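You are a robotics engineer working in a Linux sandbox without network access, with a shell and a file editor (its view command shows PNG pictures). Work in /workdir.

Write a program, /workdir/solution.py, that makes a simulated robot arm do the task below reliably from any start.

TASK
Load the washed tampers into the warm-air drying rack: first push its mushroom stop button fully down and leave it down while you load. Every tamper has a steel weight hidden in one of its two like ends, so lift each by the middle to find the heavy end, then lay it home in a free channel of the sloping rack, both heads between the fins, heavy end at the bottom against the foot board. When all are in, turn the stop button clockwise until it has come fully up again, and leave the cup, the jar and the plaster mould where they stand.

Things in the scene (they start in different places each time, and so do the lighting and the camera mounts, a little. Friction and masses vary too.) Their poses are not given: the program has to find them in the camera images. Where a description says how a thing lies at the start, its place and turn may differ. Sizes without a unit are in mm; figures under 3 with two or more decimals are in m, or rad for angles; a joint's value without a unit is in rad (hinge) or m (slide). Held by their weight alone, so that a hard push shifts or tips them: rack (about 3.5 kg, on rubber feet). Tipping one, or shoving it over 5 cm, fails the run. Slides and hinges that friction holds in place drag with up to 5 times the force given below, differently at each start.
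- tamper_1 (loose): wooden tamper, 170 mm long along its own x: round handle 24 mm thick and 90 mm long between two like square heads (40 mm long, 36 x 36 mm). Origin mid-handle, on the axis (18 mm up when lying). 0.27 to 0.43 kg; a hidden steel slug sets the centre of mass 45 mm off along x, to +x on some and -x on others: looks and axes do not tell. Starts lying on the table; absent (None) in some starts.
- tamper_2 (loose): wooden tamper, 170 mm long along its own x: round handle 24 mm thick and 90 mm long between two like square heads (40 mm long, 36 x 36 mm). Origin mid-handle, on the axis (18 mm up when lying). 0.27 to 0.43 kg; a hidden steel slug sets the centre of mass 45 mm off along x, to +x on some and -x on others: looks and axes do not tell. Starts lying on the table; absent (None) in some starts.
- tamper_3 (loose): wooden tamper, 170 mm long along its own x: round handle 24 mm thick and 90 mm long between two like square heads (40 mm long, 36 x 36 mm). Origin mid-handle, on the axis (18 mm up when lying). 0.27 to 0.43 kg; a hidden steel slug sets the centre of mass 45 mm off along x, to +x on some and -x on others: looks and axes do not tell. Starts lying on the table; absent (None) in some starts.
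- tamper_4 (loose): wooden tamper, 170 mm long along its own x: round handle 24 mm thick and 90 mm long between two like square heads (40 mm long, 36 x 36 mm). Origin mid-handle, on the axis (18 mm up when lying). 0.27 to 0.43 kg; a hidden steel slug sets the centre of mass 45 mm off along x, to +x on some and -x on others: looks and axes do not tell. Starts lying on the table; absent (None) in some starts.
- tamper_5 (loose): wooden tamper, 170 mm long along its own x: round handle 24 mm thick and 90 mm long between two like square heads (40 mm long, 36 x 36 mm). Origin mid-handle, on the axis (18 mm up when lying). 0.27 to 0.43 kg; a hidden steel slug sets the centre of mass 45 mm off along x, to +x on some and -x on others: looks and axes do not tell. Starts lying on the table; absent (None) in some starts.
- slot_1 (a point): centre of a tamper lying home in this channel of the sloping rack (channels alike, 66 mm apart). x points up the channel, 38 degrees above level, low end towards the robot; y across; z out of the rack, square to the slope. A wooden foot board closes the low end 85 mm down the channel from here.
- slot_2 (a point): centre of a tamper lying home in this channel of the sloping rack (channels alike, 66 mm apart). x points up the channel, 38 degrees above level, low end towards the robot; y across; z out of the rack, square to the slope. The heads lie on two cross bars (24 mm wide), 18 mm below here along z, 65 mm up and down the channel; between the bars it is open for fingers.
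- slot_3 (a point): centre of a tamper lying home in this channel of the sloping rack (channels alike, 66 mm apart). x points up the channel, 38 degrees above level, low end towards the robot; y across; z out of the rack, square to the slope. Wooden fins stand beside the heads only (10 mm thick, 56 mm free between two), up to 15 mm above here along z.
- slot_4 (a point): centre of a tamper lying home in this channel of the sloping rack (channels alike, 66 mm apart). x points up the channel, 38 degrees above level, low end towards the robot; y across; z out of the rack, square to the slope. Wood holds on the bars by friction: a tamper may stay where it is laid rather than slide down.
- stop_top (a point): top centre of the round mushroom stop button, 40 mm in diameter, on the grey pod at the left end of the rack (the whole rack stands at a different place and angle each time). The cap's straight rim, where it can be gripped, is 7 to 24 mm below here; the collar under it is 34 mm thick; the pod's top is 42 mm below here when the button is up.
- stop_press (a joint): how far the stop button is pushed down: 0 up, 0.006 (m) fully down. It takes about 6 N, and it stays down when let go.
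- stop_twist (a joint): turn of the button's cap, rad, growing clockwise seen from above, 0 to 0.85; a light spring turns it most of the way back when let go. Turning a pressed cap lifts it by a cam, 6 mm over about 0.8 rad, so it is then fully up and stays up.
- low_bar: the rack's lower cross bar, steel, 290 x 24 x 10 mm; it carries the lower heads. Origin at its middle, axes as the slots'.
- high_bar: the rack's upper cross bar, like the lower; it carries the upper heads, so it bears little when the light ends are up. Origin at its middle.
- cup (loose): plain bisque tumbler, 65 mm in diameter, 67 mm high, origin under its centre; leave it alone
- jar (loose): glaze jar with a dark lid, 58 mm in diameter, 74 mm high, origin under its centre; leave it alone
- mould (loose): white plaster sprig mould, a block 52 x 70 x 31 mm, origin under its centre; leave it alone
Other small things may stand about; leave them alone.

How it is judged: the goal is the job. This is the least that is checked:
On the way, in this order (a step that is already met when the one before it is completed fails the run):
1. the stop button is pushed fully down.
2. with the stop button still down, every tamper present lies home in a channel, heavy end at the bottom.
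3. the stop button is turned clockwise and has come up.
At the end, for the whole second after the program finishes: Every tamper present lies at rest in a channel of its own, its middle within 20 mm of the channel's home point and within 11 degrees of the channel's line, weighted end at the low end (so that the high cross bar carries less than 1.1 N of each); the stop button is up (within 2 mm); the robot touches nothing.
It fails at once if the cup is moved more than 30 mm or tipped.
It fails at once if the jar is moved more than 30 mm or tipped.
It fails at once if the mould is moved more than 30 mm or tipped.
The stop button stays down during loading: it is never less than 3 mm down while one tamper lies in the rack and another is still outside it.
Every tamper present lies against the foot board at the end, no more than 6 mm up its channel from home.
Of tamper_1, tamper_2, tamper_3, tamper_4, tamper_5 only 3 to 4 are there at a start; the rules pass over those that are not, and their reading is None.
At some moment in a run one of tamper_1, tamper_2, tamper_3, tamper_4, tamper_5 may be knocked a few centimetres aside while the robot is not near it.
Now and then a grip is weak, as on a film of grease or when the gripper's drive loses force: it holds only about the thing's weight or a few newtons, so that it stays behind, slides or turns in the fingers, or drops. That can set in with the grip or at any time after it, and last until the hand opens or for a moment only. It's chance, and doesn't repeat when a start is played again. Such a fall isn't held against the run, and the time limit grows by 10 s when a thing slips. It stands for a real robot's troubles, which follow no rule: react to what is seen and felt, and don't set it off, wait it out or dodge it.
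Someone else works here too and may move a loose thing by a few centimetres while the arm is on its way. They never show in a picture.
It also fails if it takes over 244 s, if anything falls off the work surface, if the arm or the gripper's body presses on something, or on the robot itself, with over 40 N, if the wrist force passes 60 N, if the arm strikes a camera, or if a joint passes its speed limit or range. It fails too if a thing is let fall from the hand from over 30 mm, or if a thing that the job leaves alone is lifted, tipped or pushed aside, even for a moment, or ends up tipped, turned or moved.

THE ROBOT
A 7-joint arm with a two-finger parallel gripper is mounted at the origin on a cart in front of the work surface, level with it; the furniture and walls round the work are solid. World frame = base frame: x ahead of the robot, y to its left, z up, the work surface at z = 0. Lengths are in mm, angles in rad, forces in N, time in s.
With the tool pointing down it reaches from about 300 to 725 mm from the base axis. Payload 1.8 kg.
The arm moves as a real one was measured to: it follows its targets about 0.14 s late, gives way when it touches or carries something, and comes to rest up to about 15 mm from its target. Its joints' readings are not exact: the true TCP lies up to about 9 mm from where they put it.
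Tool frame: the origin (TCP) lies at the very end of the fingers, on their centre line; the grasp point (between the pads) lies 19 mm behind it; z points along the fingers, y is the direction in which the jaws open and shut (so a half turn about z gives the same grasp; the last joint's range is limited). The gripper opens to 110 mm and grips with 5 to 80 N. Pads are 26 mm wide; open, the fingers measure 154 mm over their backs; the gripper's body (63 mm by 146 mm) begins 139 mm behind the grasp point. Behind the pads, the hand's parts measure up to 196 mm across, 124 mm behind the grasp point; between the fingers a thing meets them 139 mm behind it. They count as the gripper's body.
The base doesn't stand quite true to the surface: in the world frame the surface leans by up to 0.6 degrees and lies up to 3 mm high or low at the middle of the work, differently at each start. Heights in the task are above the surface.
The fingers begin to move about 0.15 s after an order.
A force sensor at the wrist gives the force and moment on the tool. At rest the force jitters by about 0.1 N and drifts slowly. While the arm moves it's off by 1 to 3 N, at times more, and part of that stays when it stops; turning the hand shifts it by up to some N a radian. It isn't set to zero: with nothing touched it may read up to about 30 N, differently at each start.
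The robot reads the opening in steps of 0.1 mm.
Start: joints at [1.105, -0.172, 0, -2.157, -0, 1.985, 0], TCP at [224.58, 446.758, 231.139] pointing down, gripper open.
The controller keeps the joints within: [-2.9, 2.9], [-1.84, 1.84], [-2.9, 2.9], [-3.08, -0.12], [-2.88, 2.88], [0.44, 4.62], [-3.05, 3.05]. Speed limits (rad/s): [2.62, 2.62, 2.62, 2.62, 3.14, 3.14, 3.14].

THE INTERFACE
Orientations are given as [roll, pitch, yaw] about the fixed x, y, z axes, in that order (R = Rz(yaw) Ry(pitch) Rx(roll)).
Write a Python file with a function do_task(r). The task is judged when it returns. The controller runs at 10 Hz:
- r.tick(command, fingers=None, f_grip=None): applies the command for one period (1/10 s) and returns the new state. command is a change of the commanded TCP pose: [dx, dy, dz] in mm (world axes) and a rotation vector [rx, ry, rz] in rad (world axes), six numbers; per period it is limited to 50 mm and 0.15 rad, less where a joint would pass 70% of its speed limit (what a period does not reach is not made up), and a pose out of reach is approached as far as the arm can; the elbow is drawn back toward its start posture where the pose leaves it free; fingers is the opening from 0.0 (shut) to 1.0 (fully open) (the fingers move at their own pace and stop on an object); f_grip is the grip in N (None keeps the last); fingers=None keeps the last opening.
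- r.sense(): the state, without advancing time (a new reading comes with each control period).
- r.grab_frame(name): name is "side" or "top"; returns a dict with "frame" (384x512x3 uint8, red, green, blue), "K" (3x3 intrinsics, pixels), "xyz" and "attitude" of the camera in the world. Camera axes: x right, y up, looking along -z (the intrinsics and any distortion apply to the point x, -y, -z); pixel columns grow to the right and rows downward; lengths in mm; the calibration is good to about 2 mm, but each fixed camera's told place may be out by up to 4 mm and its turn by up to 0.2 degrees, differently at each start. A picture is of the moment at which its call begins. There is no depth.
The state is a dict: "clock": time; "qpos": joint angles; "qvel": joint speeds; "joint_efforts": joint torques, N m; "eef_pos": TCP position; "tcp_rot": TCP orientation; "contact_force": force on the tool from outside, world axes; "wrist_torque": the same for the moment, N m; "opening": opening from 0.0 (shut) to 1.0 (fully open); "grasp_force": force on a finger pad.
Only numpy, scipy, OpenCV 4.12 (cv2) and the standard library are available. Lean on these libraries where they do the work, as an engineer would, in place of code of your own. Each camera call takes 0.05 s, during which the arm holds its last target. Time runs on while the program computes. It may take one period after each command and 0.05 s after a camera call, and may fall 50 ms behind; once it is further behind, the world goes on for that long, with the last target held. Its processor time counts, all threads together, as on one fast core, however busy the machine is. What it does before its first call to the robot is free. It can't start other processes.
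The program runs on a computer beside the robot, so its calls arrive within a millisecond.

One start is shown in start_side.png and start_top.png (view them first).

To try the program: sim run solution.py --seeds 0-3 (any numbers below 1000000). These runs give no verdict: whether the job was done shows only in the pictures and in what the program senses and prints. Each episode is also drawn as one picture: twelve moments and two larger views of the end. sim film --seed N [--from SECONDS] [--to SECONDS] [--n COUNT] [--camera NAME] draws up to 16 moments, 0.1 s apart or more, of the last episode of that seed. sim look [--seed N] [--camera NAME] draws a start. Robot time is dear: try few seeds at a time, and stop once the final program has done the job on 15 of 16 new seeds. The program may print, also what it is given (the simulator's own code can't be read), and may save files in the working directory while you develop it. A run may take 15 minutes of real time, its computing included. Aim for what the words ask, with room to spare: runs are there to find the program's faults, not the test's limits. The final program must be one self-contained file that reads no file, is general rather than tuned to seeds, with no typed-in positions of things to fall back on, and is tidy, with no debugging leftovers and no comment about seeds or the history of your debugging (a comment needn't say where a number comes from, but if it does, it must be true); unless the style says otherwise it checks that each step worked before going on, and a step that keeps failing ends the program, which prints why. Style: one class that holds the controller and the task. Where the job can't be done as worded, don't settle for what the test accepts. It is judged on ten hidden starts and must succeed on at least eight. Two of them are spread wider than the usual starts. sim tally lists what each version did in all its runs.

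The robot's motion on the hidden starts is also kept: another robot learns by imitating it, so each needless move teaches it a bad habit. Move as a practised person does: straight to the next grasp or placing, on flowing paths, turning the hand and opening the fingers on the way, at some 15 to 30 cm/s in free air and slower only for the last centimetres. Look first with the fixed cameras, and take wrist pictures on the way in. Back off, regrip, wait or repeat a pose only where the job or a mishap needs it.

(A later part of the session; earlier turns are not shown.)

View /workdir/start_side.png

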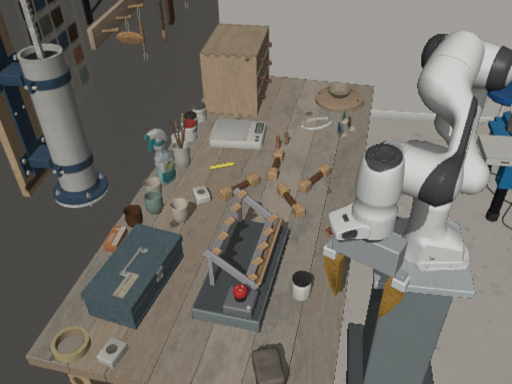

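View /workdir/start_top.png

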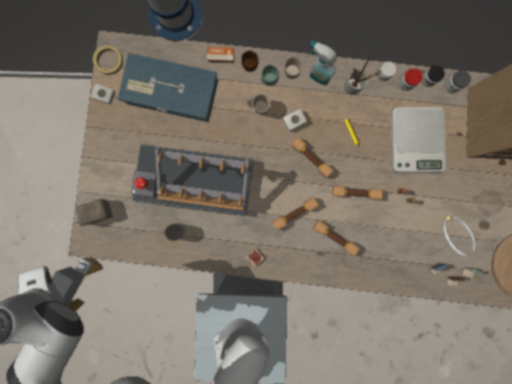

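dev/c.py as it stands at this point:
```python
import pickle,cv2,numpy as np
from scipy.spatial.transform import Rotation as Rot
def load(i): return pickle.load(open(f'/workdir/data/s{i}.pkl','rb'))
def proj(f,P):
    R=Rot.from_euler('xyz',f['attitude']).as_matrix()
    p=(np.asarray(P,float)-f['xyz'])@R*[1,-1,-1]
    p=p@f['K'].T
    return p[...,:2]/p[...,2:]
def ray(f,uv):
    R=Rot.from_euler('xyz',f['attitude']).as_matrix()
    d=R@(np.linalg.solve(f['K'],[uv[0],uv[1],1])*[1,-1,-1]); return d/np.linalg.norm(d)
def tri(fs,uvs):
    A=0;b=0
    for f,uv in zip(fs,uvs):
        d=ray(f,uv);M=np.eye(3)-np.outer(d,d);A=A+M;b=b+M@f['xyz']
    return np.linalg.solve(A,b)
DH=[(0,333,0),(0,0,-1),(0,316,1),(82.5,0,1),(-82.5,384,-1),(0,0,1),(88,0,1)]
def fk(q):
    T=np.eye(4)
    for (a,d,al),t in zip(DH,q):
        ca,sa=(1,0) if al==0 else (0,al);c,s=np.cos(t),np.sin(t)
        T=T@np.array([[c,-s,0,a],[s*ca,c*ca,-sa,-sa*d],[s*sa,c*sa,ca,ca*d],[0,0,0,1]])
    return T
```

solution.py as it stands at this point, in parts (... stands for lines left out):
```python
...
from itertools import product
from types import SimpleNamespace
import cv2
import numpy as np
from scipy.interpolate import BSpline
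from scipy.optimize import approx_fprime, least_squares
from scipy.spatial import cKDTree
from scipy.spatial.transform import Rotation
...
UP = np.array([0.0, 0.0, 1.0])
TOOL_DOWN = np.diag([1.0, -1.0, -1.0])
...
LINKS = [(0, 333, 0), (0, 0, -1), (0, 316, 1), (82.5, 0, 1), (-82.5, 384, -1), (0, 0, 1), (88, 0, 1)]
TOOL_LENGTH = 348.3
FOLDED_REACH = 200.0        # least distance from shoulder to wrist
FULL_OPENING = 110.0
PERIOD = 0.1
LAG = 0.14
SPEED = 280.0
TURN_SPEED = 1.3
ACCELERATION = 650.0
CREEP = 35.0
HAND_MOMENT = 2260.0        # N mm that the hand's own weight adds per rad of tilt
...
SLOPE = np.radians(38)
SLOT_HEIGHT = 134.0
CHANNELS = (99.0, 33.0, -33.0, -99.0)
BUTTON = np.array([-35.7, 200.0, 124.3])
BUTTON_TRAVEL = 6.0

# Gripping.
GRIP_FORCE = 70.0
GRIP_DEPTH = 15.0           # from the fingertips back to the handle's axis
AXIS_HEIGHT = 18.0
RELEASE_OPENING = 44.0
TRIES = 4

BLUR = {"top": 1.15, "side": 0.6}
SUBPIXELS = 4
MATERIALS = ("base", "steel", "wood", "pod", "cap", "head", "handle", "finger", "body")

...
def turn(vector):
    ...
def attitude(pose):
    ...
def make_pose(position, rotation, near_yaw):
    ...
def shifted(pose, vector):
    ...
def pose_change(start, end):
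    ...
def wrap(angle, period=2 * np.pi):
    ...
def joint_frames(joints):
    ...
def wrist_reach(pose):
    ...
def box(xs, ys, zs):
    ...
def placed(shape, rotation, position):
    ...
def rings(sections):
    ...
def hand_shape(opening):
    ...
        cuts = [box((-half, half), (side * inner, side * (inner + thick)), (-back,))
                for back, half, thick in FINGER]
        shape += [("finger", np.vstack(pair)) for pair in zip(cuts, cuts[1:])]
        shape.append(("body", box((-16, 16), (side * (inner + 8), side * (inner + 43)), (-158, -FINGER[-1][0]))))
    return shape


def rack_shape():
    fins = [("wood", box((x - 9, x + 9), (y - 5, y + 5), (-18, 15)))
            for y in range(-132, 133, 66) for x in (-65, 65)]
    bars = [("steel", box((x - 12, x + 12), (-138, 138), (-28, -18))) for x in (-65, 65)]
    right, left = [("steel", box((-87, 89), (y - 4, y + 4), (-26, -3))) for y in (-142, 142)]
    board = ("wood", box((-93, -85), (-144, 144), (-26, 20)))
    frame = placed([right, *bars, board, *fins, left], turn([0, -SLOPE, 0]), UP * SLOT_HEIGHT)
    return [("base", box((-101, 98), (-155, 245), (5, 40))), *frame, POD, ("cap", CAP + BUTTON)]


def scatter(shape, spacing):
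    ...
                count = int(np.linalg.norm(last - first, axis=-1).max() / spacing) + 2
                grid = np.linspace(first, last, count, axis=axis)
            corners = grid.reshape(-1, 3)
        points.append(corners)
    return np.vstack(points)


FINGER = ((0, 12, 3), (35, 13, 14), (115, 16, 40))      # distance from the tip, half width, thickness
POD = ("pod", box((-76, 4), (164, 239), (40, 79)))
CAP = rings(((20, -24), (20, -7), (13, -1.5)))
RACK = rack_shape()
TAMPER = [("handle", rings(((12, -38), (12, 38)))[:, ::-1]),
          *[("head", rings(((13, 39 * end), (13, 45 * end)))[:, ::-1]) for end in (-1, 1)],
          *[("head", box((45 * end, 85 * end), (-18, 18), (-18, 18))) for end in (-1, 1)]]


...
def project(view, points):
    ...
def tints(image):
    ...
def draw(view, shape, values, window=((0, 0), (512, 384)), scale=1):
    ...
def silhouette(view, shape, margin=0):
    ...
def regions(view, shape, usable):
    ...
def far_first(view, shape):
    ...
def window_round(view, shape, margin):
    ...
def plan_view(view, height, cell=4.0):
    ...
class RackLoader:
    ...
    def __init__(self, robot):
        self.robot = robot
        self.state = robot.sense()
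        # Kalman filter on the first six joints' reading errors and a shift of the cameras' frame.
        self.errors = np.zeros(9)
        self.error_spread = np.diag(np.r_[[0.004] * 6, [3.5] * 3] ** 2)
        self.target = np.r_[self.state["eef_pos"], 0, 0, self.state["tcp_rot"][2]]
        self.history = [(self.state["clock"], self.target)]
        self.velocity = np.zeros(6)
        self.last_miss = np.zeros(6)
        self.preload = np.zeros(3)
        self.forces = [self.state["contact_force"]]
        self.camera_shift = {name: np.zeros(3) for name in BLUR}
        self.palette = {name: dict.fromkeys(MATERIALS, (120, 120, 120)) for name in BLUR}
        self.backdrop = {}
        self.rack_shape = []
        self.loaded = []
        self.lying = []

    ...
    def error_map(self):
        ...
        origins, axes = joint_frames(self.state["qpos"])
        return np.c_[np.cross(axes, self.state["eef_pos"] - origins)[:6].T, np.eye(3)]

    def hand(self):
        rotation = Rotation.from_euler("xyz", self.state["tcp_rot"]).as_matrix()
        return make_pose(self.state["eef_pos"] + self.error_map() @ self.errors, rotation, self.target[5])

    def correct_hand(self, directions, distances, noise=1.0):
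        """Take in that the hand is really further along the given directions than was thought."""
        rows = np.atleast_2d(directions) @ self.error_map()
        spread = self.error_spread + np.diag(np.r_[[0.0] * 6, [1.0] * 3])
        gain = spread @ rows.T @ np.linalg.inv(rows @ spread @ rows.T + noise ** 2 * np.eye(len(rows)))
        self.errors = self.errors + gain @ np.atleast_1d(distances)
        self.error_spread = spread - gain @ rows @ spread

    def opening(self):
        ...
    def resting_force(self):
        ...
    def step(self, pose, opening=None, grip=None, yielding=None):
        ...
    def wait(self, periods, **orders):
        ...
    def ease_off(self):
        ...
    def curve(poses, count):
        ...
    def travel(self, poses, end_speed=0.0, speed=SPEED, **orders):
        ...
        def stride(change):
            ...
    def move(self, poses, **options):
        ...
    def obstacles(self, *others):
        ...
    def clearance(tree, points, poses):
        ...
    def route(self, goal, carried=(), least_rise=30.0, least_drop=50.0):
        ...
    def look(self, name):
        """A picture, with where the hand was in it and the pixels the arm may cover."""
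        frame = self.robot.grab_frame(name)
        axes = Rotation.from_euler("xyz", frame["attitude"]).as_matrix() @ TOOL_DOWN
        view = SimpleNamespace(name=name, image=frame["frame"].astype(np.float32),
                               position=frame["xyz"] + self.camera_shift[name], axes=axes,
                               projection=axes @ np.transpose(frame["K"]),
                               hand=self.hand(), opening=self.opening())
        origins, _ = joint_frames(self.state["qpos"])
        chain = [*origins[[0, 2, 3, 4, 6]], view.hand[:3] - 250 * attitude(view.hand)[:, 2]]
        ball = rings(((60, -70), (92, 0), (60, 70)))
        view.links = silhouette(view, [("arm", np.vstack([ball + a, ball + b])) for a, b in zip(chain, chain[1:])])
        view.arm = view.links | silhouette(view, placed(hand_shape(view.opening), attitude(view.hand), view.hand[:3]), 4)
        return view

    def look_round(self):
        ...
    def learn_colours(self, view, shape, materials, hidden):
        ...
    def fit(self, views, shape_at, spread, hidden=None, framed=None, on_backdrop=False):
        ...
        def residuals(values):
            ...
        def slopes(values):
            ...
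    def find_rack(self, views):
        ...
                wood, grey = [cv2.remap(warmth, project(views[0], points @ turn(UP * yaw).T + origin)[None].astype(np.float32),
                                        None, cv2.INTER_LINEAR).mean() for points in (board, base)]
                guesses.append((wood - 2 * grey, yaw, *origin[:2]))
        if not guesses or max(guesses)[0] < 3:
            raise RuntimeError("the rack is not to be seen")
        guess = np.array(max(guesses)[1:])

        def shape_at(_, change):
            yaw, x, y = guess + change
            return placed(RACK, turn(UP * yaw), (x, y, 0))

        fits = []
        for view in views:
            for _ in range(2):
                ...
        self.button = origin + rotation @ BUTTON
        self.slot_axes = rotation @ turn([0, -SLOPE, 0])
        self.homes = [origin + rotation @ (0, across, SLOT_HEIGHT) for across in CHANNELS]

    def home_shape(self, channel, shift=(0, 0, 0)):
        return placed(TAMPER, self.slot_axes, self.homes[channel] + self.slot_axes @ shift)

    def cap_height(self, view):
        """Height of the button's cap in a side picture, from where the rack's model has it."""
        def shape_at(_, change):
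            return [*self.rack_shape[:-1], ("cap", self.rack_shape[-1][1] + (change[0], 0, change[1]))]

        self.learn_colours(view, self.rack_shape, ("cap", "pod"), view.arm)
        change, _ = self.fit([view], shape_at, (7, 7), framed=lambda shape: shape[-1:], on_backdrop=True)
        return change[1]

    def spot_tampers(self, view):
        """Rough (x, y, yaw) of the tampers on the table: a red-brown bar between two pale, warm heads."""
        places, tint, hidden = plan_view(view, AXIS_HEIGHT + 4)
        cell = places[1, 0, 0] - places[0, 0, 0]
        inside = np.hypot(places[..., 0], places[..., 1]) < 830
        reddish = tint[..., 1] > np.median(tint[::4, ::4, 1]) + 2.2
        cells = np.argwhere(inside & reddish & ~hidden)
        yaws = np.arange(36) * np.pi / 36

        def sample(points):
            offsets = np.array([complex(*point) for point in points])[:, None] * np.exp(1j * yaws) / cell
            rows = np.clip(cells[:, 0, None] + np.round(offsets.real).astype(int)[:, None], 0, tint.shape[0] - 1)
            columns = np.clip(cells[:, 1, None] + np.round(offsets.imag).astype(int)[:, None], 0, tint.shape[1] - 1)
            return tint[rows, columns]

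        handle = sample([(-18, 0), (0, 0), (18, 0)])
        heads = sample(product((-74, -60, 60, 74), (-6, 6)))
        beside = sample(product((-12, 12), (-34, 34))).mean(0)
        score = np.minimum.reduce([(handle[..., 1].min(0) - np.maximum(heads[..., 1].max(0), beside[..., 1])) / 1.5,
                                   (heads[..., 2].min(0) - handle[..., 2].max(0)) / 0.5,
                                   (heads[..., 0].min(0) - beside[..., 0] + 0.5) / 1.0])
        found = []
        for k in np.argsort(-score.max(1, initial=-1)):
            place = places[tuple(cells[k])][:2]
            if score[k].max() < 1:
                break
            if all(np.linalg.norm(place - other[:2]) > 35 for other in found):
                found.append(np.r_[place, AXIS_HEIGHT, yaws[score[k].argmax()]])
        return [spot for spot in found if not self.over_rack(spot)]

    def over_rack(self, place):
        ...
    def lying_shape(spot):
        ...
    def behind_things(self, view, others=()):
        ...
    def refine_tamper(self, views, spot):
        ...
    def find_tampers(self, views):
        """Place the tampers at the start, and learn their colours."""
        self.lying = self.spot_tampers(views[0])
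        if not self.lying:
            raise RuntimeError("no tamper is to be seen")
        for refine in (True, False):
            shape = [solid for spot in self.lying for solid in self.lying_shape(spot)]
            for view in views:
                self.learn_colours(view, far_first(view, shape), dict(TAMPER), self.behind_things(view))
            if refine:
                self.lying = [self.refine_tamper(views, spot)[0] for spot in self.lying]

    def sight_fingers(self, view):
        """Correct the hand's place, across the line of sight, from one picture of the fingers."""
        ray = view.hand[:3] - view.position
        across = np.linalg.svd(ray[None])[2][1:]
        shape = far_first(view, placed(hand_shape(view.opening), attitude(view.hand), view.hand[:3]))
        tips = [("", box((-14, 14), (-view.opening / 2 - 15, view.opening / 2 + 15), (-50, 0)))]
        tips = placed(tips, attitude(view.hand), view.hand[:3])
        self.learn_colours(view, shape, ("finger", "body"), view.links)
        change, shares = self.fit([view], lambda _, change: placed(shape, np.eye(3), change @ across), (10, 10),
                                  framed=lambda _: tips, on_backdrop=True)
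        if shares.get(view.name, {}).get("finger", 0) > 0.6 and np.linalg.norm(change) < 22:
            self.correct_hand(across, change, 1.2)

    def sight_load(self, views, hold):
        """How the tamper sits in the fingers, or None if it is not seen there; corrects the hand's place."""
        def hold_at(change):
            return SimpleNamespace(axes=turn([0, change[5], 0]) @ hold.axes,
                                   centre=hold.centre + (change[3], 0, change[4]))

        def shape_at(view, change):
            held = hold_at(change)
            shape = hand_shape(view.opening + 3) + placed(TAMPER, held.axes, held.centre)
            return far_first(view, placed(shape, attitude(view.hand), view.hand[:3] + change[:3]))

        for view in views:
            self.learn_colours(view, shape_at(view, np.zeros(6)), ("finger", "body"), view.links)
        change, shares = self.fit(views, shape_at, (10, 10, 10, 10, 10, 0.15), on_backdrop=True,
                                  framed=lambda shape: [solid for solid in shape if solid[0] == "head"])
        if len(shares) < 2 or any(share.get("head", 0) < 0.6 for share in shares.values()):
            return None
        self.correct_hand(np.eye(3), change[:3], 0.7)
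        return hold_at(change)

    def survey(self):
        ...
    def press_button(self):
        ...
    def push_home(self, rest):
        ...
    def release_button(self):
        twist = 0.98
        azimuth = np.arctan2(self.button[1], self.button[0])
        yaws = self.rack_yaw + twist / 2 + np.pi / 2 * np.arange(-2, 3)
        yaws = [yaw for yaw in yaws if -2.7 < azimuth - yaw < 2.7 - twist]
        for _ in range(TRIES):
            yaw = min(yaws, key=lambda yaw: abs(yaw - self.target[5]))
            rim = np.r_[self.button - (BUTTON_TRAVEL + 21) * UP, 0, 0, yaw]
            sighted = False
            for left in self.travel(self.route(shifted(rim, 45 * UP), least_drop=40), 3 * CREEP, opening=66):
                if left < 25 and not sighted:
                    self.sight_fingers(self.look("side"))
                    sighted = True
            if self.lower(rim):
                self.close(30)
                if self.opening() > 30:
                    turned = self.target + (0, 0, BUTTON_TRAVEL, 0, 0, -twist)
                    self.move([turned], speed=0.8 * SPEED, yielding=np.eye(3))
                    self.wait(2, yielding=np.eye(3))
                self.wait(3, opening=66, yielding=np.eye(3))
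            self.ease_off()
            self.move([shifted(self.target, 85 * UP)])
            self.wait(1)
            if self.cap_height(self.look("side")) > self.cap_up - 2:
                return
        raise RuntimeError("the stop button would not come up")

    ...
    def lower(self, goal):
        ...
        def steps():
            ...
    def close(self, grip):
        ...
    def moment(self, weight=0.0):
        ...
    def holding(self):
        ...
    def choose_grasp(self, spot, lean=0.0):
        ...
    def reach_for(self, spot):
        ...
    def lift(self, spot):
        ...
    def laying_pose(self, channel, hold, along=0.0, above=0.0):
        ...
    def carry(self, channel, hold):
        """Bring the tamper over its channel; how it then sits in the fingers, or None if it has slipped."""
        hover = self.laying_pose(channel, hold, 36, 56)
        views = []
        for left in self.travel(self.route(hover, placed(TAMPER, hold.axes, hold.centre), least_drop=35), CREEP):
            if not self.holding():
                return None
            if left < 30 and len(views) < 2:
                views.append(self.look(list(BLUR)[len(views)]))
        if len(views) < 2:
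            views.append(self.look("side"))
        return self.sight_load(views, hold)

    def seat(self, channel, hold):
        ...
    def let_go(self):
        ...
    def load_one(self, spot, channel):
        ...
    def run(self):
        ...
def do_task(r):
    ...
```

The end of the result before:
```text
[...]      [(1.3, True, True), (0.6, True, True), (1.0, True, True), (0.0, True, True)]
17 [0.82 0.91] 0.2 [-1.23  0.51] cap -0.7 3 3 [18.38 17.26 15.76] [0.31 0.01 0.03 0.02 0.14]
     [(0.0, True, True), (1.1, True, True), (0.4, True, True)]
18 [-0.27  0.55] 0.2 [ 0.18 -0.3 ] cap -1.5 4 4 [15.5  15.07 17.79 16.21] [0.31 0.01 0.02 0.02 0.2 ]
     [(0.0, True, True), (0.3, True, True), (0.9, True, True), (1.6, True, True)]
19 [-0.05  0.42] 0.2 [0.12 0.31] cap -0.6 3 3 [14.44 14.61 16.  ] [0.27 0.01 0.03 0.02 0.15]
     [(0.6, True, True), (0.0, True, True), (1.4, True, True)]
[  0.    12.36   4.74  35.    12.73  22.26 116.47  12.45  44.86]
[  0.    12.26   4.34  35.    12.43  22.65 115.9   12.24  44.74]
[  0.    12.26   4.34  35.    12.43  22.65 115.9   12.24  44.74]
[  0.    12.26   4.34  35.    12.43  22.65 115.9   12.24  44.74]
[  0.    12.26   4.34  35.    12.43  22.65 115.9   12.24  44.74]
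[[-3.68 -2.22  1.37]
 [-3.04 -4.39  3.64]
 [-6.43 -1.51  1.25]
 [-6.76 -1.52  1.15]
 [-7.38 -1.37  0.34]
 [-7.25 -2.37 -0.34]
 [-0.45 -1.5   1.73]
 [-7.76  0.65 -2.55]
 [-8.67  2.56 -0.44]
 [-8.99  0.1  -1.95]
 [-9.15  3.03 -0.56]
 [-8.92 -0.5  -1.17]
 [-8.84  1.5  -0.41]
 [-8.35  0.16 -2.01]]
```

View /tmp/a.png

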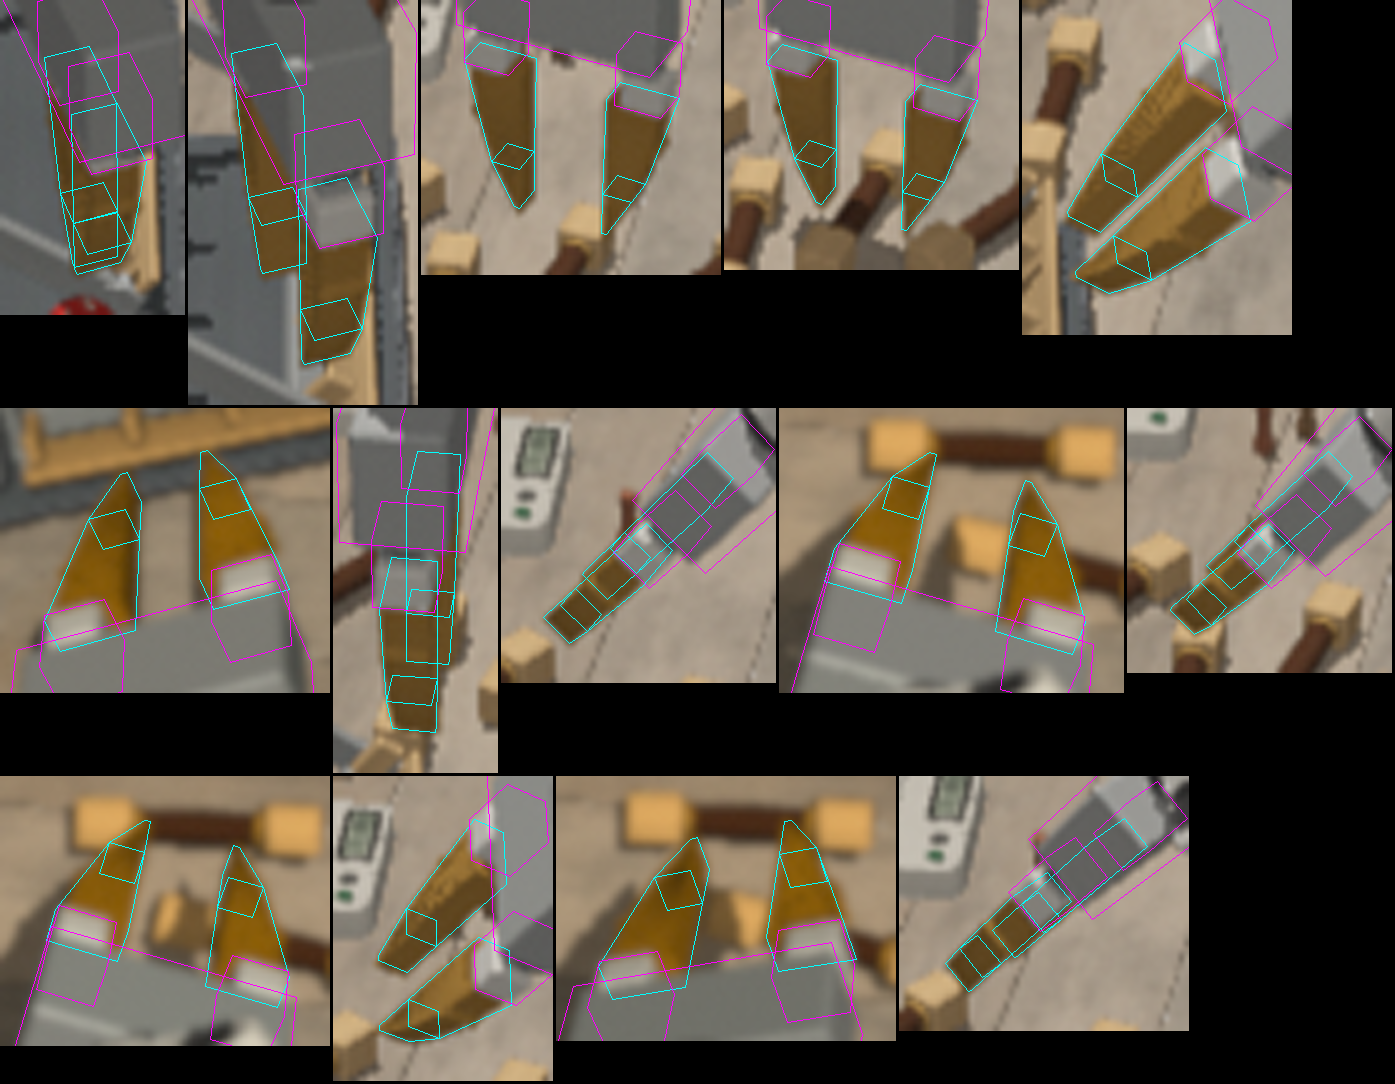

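```bash
cd /workdir; python3 - <<'E'
s=open('solution.py').read()
def rep(a,b):
    global s
    assert s.count(a)==1,a
    s=s.replace(a,b)
rep("((0, 12, 3), (35, 13, 14), (115, 16, 40)) ","((0, 12.3, 4.3), (35, 12.4, 22.5), (116, 12.4, 45))")
rep("RELEASE_OPENING = 44.0","RELEASE_OPENING = 42.0")
a=s.index('        def shape_at(_, change):\n            return [*self.rack_shape[:-1]');b=s.index('    def spot_tampers')
s=s[:a]+'''        cap = self.rack_shape[-1:]
        change, _ = self.fit([view], lambda _, change: placed(cap, np.eye(3), (change[0], 0, change[1])), (7, 7))
        return change[1]

'''+s[b:]
open('solution.py','w').write(s)
E
cat > dev/tail.py <<'E'

# ---- development logging
import pickle,sys,hashlib,time,traceback
np.set_printoptions(suppress=True,precision=1,linewidth=200)
class Rec:
    def __init__(s,r): s.r=r;s.log=[];s.fr=[];s.ev=[];s.L=None;s.t=time.process_time()
    def sense(s): return s.r.sense()
    def who(s):
        f=sys._getframe(2);n=[]
        while f and len(n)<3:
            if f.f_code.co_name not in('step','travel','move','wait','w','steps','look','<listcomp>'):n.append(f.f_code.co_name)
            f=f.f_back
        return n[0]
    def tick(s,c,f=None,g=None):
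        st=s.r.tick(c,f,g);L=s.L;s.log.append(dict(st,who=s.who(),target=L.target,miss=L.last_miss,off=L.error_map()@L.errors,cmd=c));return st
    def grab_frame(s,n):
        f=s.r.grab_frame(n);s.fr.append((n,f,s.L.state,s.who(),s.L.hand()));return f
def do_task(r):
    R=Rec(r);L=RackLoader(R);R.L=L
    def fmt(x):
        if isinstance(x,SimpleNamespace):
            if hasattr(x,'centre'):return 'hold%s pitch %.1f'%(x.centre,np.degrees(np.arcsin(x.axes[2,0])))
            return str(vars(x))[:120]
        if isinstance(x,(tuple,list)):return '('+', '.join(map(fmt,x))+')'
        if isinstance(x,dict):return '{'+' '.join(k+':'+fmt(v) for k,v in x.items())+'}'
        if isinstance(x,(float,np.floating)):return '%.2f'%x
        return str(x)
    def wrapm(n):
        m=getattr(L,n)
        def w(*a,**k):
            o=m(*a,**k);who=sys._getframe(1).f_code.co_name
            R.ev.append('%.1f %s<%s %s'%(L.state['clock'],n,who,fmt(o) if n!='correct_hand' else 'd=%s off=%s'%(np.array(a[1]),L.error_map()@L.errors)));return o
        setattr(L,n,w)
    for n in dir(L):
        if n in('fit','correct_hand','cap_height','push_home','lower','lift','sight_load','seat','reach_for','load_one','heavy_lever','set_down','is_home','spot_tampers','pick_up','carry','put_right','locate_stray'):wrapm(n)
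    HOOK(L,R)
    try:L.run();print('DONE')
    except RuntimeError as e:print('Stopped:',e)
    except Exception:print(traceback.format_exc())
    finally:
        h=hashlib.md5(np.asarray(R.fr[0][1]['xyz']).tobytes()).hexdigest()[:6];print('ID',h)
        pickle.dump((R.log,R.fr,R.ev,{k:getattr(L,k,None) for k in('homes','slot_axes','button','rack_yaw','camera_shift','palette','rack_shape')}),open('data/r_%s.pkl'%h,'wb'))
def HOOK(L,R):pass
E
cat > dev/go.sh <<'E'
#!/bin/bash
cd /workdir; cat solution.py dev/tail.py $2 > dev/logged.py; sim run dev/logged.py --seeds $1 > /tmp/o.txt; python3 - <<'P'
import re,os
t=open('/tmp/o.txt').read()
for s,h in re.findall(r"seed (\d+): .*?ID (\w{6})",t,re.S): os.rename(f'data/r_{h}.pkl',f'data/run{s}.pkl')
t=re.sub(r"\n\s+ID \w+","",t).replace("peaks (forces smoothed over 0.04 s; joint_speed as a share of its limit): ","").replace("\n  {"," {").replace("\n  printed:\n   ","")
print(re.sub(r"\nseed \d+ drawn, picture: /workdir/"," ",t))
P
E
chmod +x dev/go.sh
cat > dev/show.py <<'E'
from c import *
import sys
np.set_printoptions(suppress=True,precision=1,linewidth=250,floatmode='fixed')
log,fr,ev,D=pickle.load(open(f'/workdir/data/run{sys.argv[1]}.pkl','rb'))
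t0,t1=map(float,sys.argv[2:4]) if len(sys.argv)>3 else (0,999)
if len(sys.argv)>4:
    sel=[l for l in log if t0<=l['clock']<=t1];f0=sel[0]['contact_force']
    for l in sel:
        p=l['eef_pos']+l['off'];f=l['contact_force']-f0
        if sys.argv[4][0]=='s':A=D['slot_axes'];p=(p-D['homes'][int(sys.argv[4][1])])@A;f=f@A
        print('%.2f'%l['clock'],l['who'][:8],p,(l['miss']*[1,1,1,1e3,1e3,1e3]).round().astype(int),f,'%.1f %.0f'%(l['opening']*110,l['grasp_force']),(l['wrist_torque']*1e3).round().astype(int) if sys.argv[4]=='t' else '')
else:
    for e in ev:
        if t0<=float(e.split()[0])<=t1:print(e)
E
dev/go.sh 1; cd dev; python3 show.py 1
```

```text
seed 1: ran (31.33 s, 0.28 s of it while the program computed) {'wrist_N': 36.6, 'joint_speed': 0.7} Stopped: failed pics/film_23_1.png
1 run

0.0 fit<find_rack ([-0.  -5.6  0.2], {top:{base:1.00 steel:0.95 wood:0.93 pod:1.00 cap:0.39}})
0.0 fit<find_rack ([ 0. -0. -0.], {top:{base:1.00 steel:0.95 wood:0.92 pod:1.00 cap:0.37}})
0.0 fit<find_rack ([-0.  1. -6.], {side:{base:1.00 steel:1.00 wood:0.92 pod:1.00 cap:0.63}})
0.0 fit<find_rack ([-0.   0.1 -0.4], {side:{base:1.00 steel:1.00 wood:0.91 pod:1.00 cap:0.69}})
0.0 fit<cap_height ([ 0.4 -1.5], {side:{cap:0.71}})
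0.0 cap_height<run -1.55
0.0 spot_tampers<find_tampers ([ 624. -284.   18.    1.], [ 464.  -228.    18.     1.4], [ 544.  -188.    18.     1.6], [ 360. -240.   18.    1.])
0.0 fit<refine_tamper ([ 1.1 -0.7  0.4 -0. ], {top:{head:1.00 handle:0.92} side:{head:1.00 handle:1.00}})
0.0 fit<refine_tamper ([-1.5 -4.6  1.2 -0.1], {top:{head:1.00 handle:0.72} side:{head:1.00 handle:1.00}})
0.0 fit<refine_tamper ([ 1.8  8.2  1.4 -0.1], {top:{head:1.00 handle:0.76} side:{head:0.99 handle:1.00}})
0.0 fit<refine_tamper ([0.1 0.9 2.4 0. ], {top:{head:1.00 handle:0.77} side:{head:1.00 handle:0.92}})
1.7 fit<sight_fingers ([-3.7 -0.7], {side:{finger:0.99 body:1.00}})
1.7 correct_hand<sight_fingers d=[-3.7 -0.7] off=[-2.7 -2.   0.8]
2.7 correct_hand<press_button d=-2.9122408190995372 off=[-2.5 -4.1 -1.7]
3.2 push_home<press_button True
3.3 spot_tampers<survey ([ 624. -284.   18.    1.], [ 544.  -188.    18.     1.6], [ 360. -240.   18.    1.], [ 464.  -228.    18.     1.4])
3.3 fit<refine_tamper ([  2.2   7.5 -10.1  -0.1], {top:{head:1.00 handle:0.75}})
4.9 fit<refine_tamper ([  1.5 -13.1   0.    0. ], {side:{head:1.00}})
4.9 spot_tampers<reach_for ([ 356. -252.   18.    1.], [ 456.  -252.    18.     1.3])
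5.5 fit<refine_tamper ([-0.6  0.8  0.  -0. ], {side:{head:1.00}})
6.0 fit<refine_tamper ([ 0.1  1.3  0.  -0. ], {side:{head:1.00 handle:0.94}})
6.4 fit<sight_fingers ([-2.3 -1.5], {side:{finger:0.97}})
6.4 correct_hand<sight_fingers d=[-2.3 -1.5] off=[-5.9 -3.4 -1.8]
6.4 fit<refine_tamper ([-0.2 -0.7  0.  -0. ], {side:{head:1.00 handle:0.93}})
6.6 reach_for<load_one ([ 547.7 -193.6    7.9    1.5], {'pose': array([ 547.7, -193.6,   -7.1,    0. ,   -0. ,    1.5]), 'opening': 56, 'worth': np.float64(8.915562047935241)})
7.2 lower<load_one True
8.2 lift<load_one hold[-1.  -0.  -5.6] pitch 0.3
10.6 fit<sight_load ([-3.6  0.7  0.4 10.2 -8.1  0. ], {top:{head:0.88 finger:0.91 handle:0.95 body:0.96} side:{head:0.99 finger:0.98 handle:0.95 body:0.98}})
10.6 correct_hand<sight_load d=[-3.6  0.7  0.4] off=[-6.6 -3.6 -1.6]
10.6 sight_load<carry hold[  9.2   0.  -13.7] pitch -0.8
10.6 carry<load_one hold[  9.2   0.  -13.7] pitch -0.8
12.1 seat<load_one True
12.4 spot_tampers<survey ([ 628. -280.   18.    1.], [ 464.  -228.    18.     1.4], [ 360. -240.   18.    1.])
12.8 load_one<run True
12.8 fit<refine_tamper ([-1.6 -4.8 -3.1 -0.1], {top:{head:1.00 handle:0.71}})
14.3 fit<refine_tamper ([ 3.8 -7.7  0.   0. ], {side:{head:1.00}})
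14.9 fit<refine_tamper ([ 1.  -5.2  0.   0. ], {side:{head:1.00 handle:1.00}})
15.2 fit<sight_fingers ([0.4 1. ], {side:{finger:0.95 body:0.83}})
15.2 correct_hand<sight_fingers d=[0.4 1. ] off=[-6.9 -3.2 -1.2]
15.2 fit<refine_tamper ([ 0.3 -5.   0.   0. ], {side:{head:0.99 handle:0.98}})
15.4 reach_for<load_one ([ 462.4 -232.8   14.9    1.3], {'pose': array([ 459.8, -242.5,   -0.1,    0. ,   -0. ,    1.3]), 'opening': 46, 'worth': np.float64(13.261873704800571))
16.0 lower<load_one True
17.0 lift<load_one hold[ 11.9  -0.  -11.5] pitch 0.0
19.3 fit<sight_load ([-1.4  1.4  0.7 -6.8 -1.1 -0. ], {top:{head:0.99 finger:0.91 handle:0.95 body:0.96} side:{head:0.97 finger:0.99 handle:0.89 body:0.96}})
19.3 correct_hand<sight_load d=[-1.4  1.4  0.7] off=[-7.5 -2.4 -0.9]
19.3 sight_load<carry hold[  5.1   0.  -12.7] pitch 1.2
19.3 carry<load_one hold[  5.1   0.  -12.7] pitch 1.2
20.6 seat<load_one True
20.9 spot_tampers<survey ([ 624. -284.   18.    1.], [ 360. -240.   18.    1.])
21.3 load_one<run True
21.3 fit<refine_tamper ([ 1.2 -0.2  1.1 -0. ], {top:{head:1.00 handle:0.88} side:{head:1.00 handle:1.00}})
23.1 fit<refine_tamper ([ 0.8  0.4 -0.   0. ], {side:{head:1.00 handle:1.00}})
23.5 fit<refine_tamper ([-0.  -0.4  0.   0. ], {side:{head:1.00 handle:0.98}})
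23.9 fit<sight_fingers ([1.1 0.8], {side:{finger:0.99 body:1.00}})
23.9 correct_hand<sight_fingers d=[1.1 0.8] off=[-7.  -1.9 -0.6]
23.9 fit<refine_tamper ([ 0.4 -0.4 -0.   0. ], {side:{head:1.00 handle:0.93}})
24.0 reach_for<load_one ([ 625.2 -284.2   19.1    1. ], {'pose': array([ 625.2, -284.2,    4.1,    0. ,   -0. ,    1. ]), 'opening': 56, 'worth': 20.0})
24.7 lower<load_one True
25.7 lift<load_one hold[ -1.5  -0.  -14.8] pitch 0.3
27.9 fit<sight_load ([-1.4  0.6 -0.6 -2.1  0.9  0. ], {top:{head:0.98 handle:0.92 finger:0.90 body:0.97} side:{head:0.97 finger:0.99 handle:0.92 body:0.96}})
27.9 correct_hand<sight_load d=[-1.4  0.6 -0.6] off=[-8.2 -1.5 -1.3]
27.9 sight_load<carry hold[ -3.6   0.  -13.8] pitch 0.2
27.9 carry<load_one hold[ -3.6   0.  -13.8] pitch 0.2
30.0 seat<load_one False
30.0 load_one<run False
```

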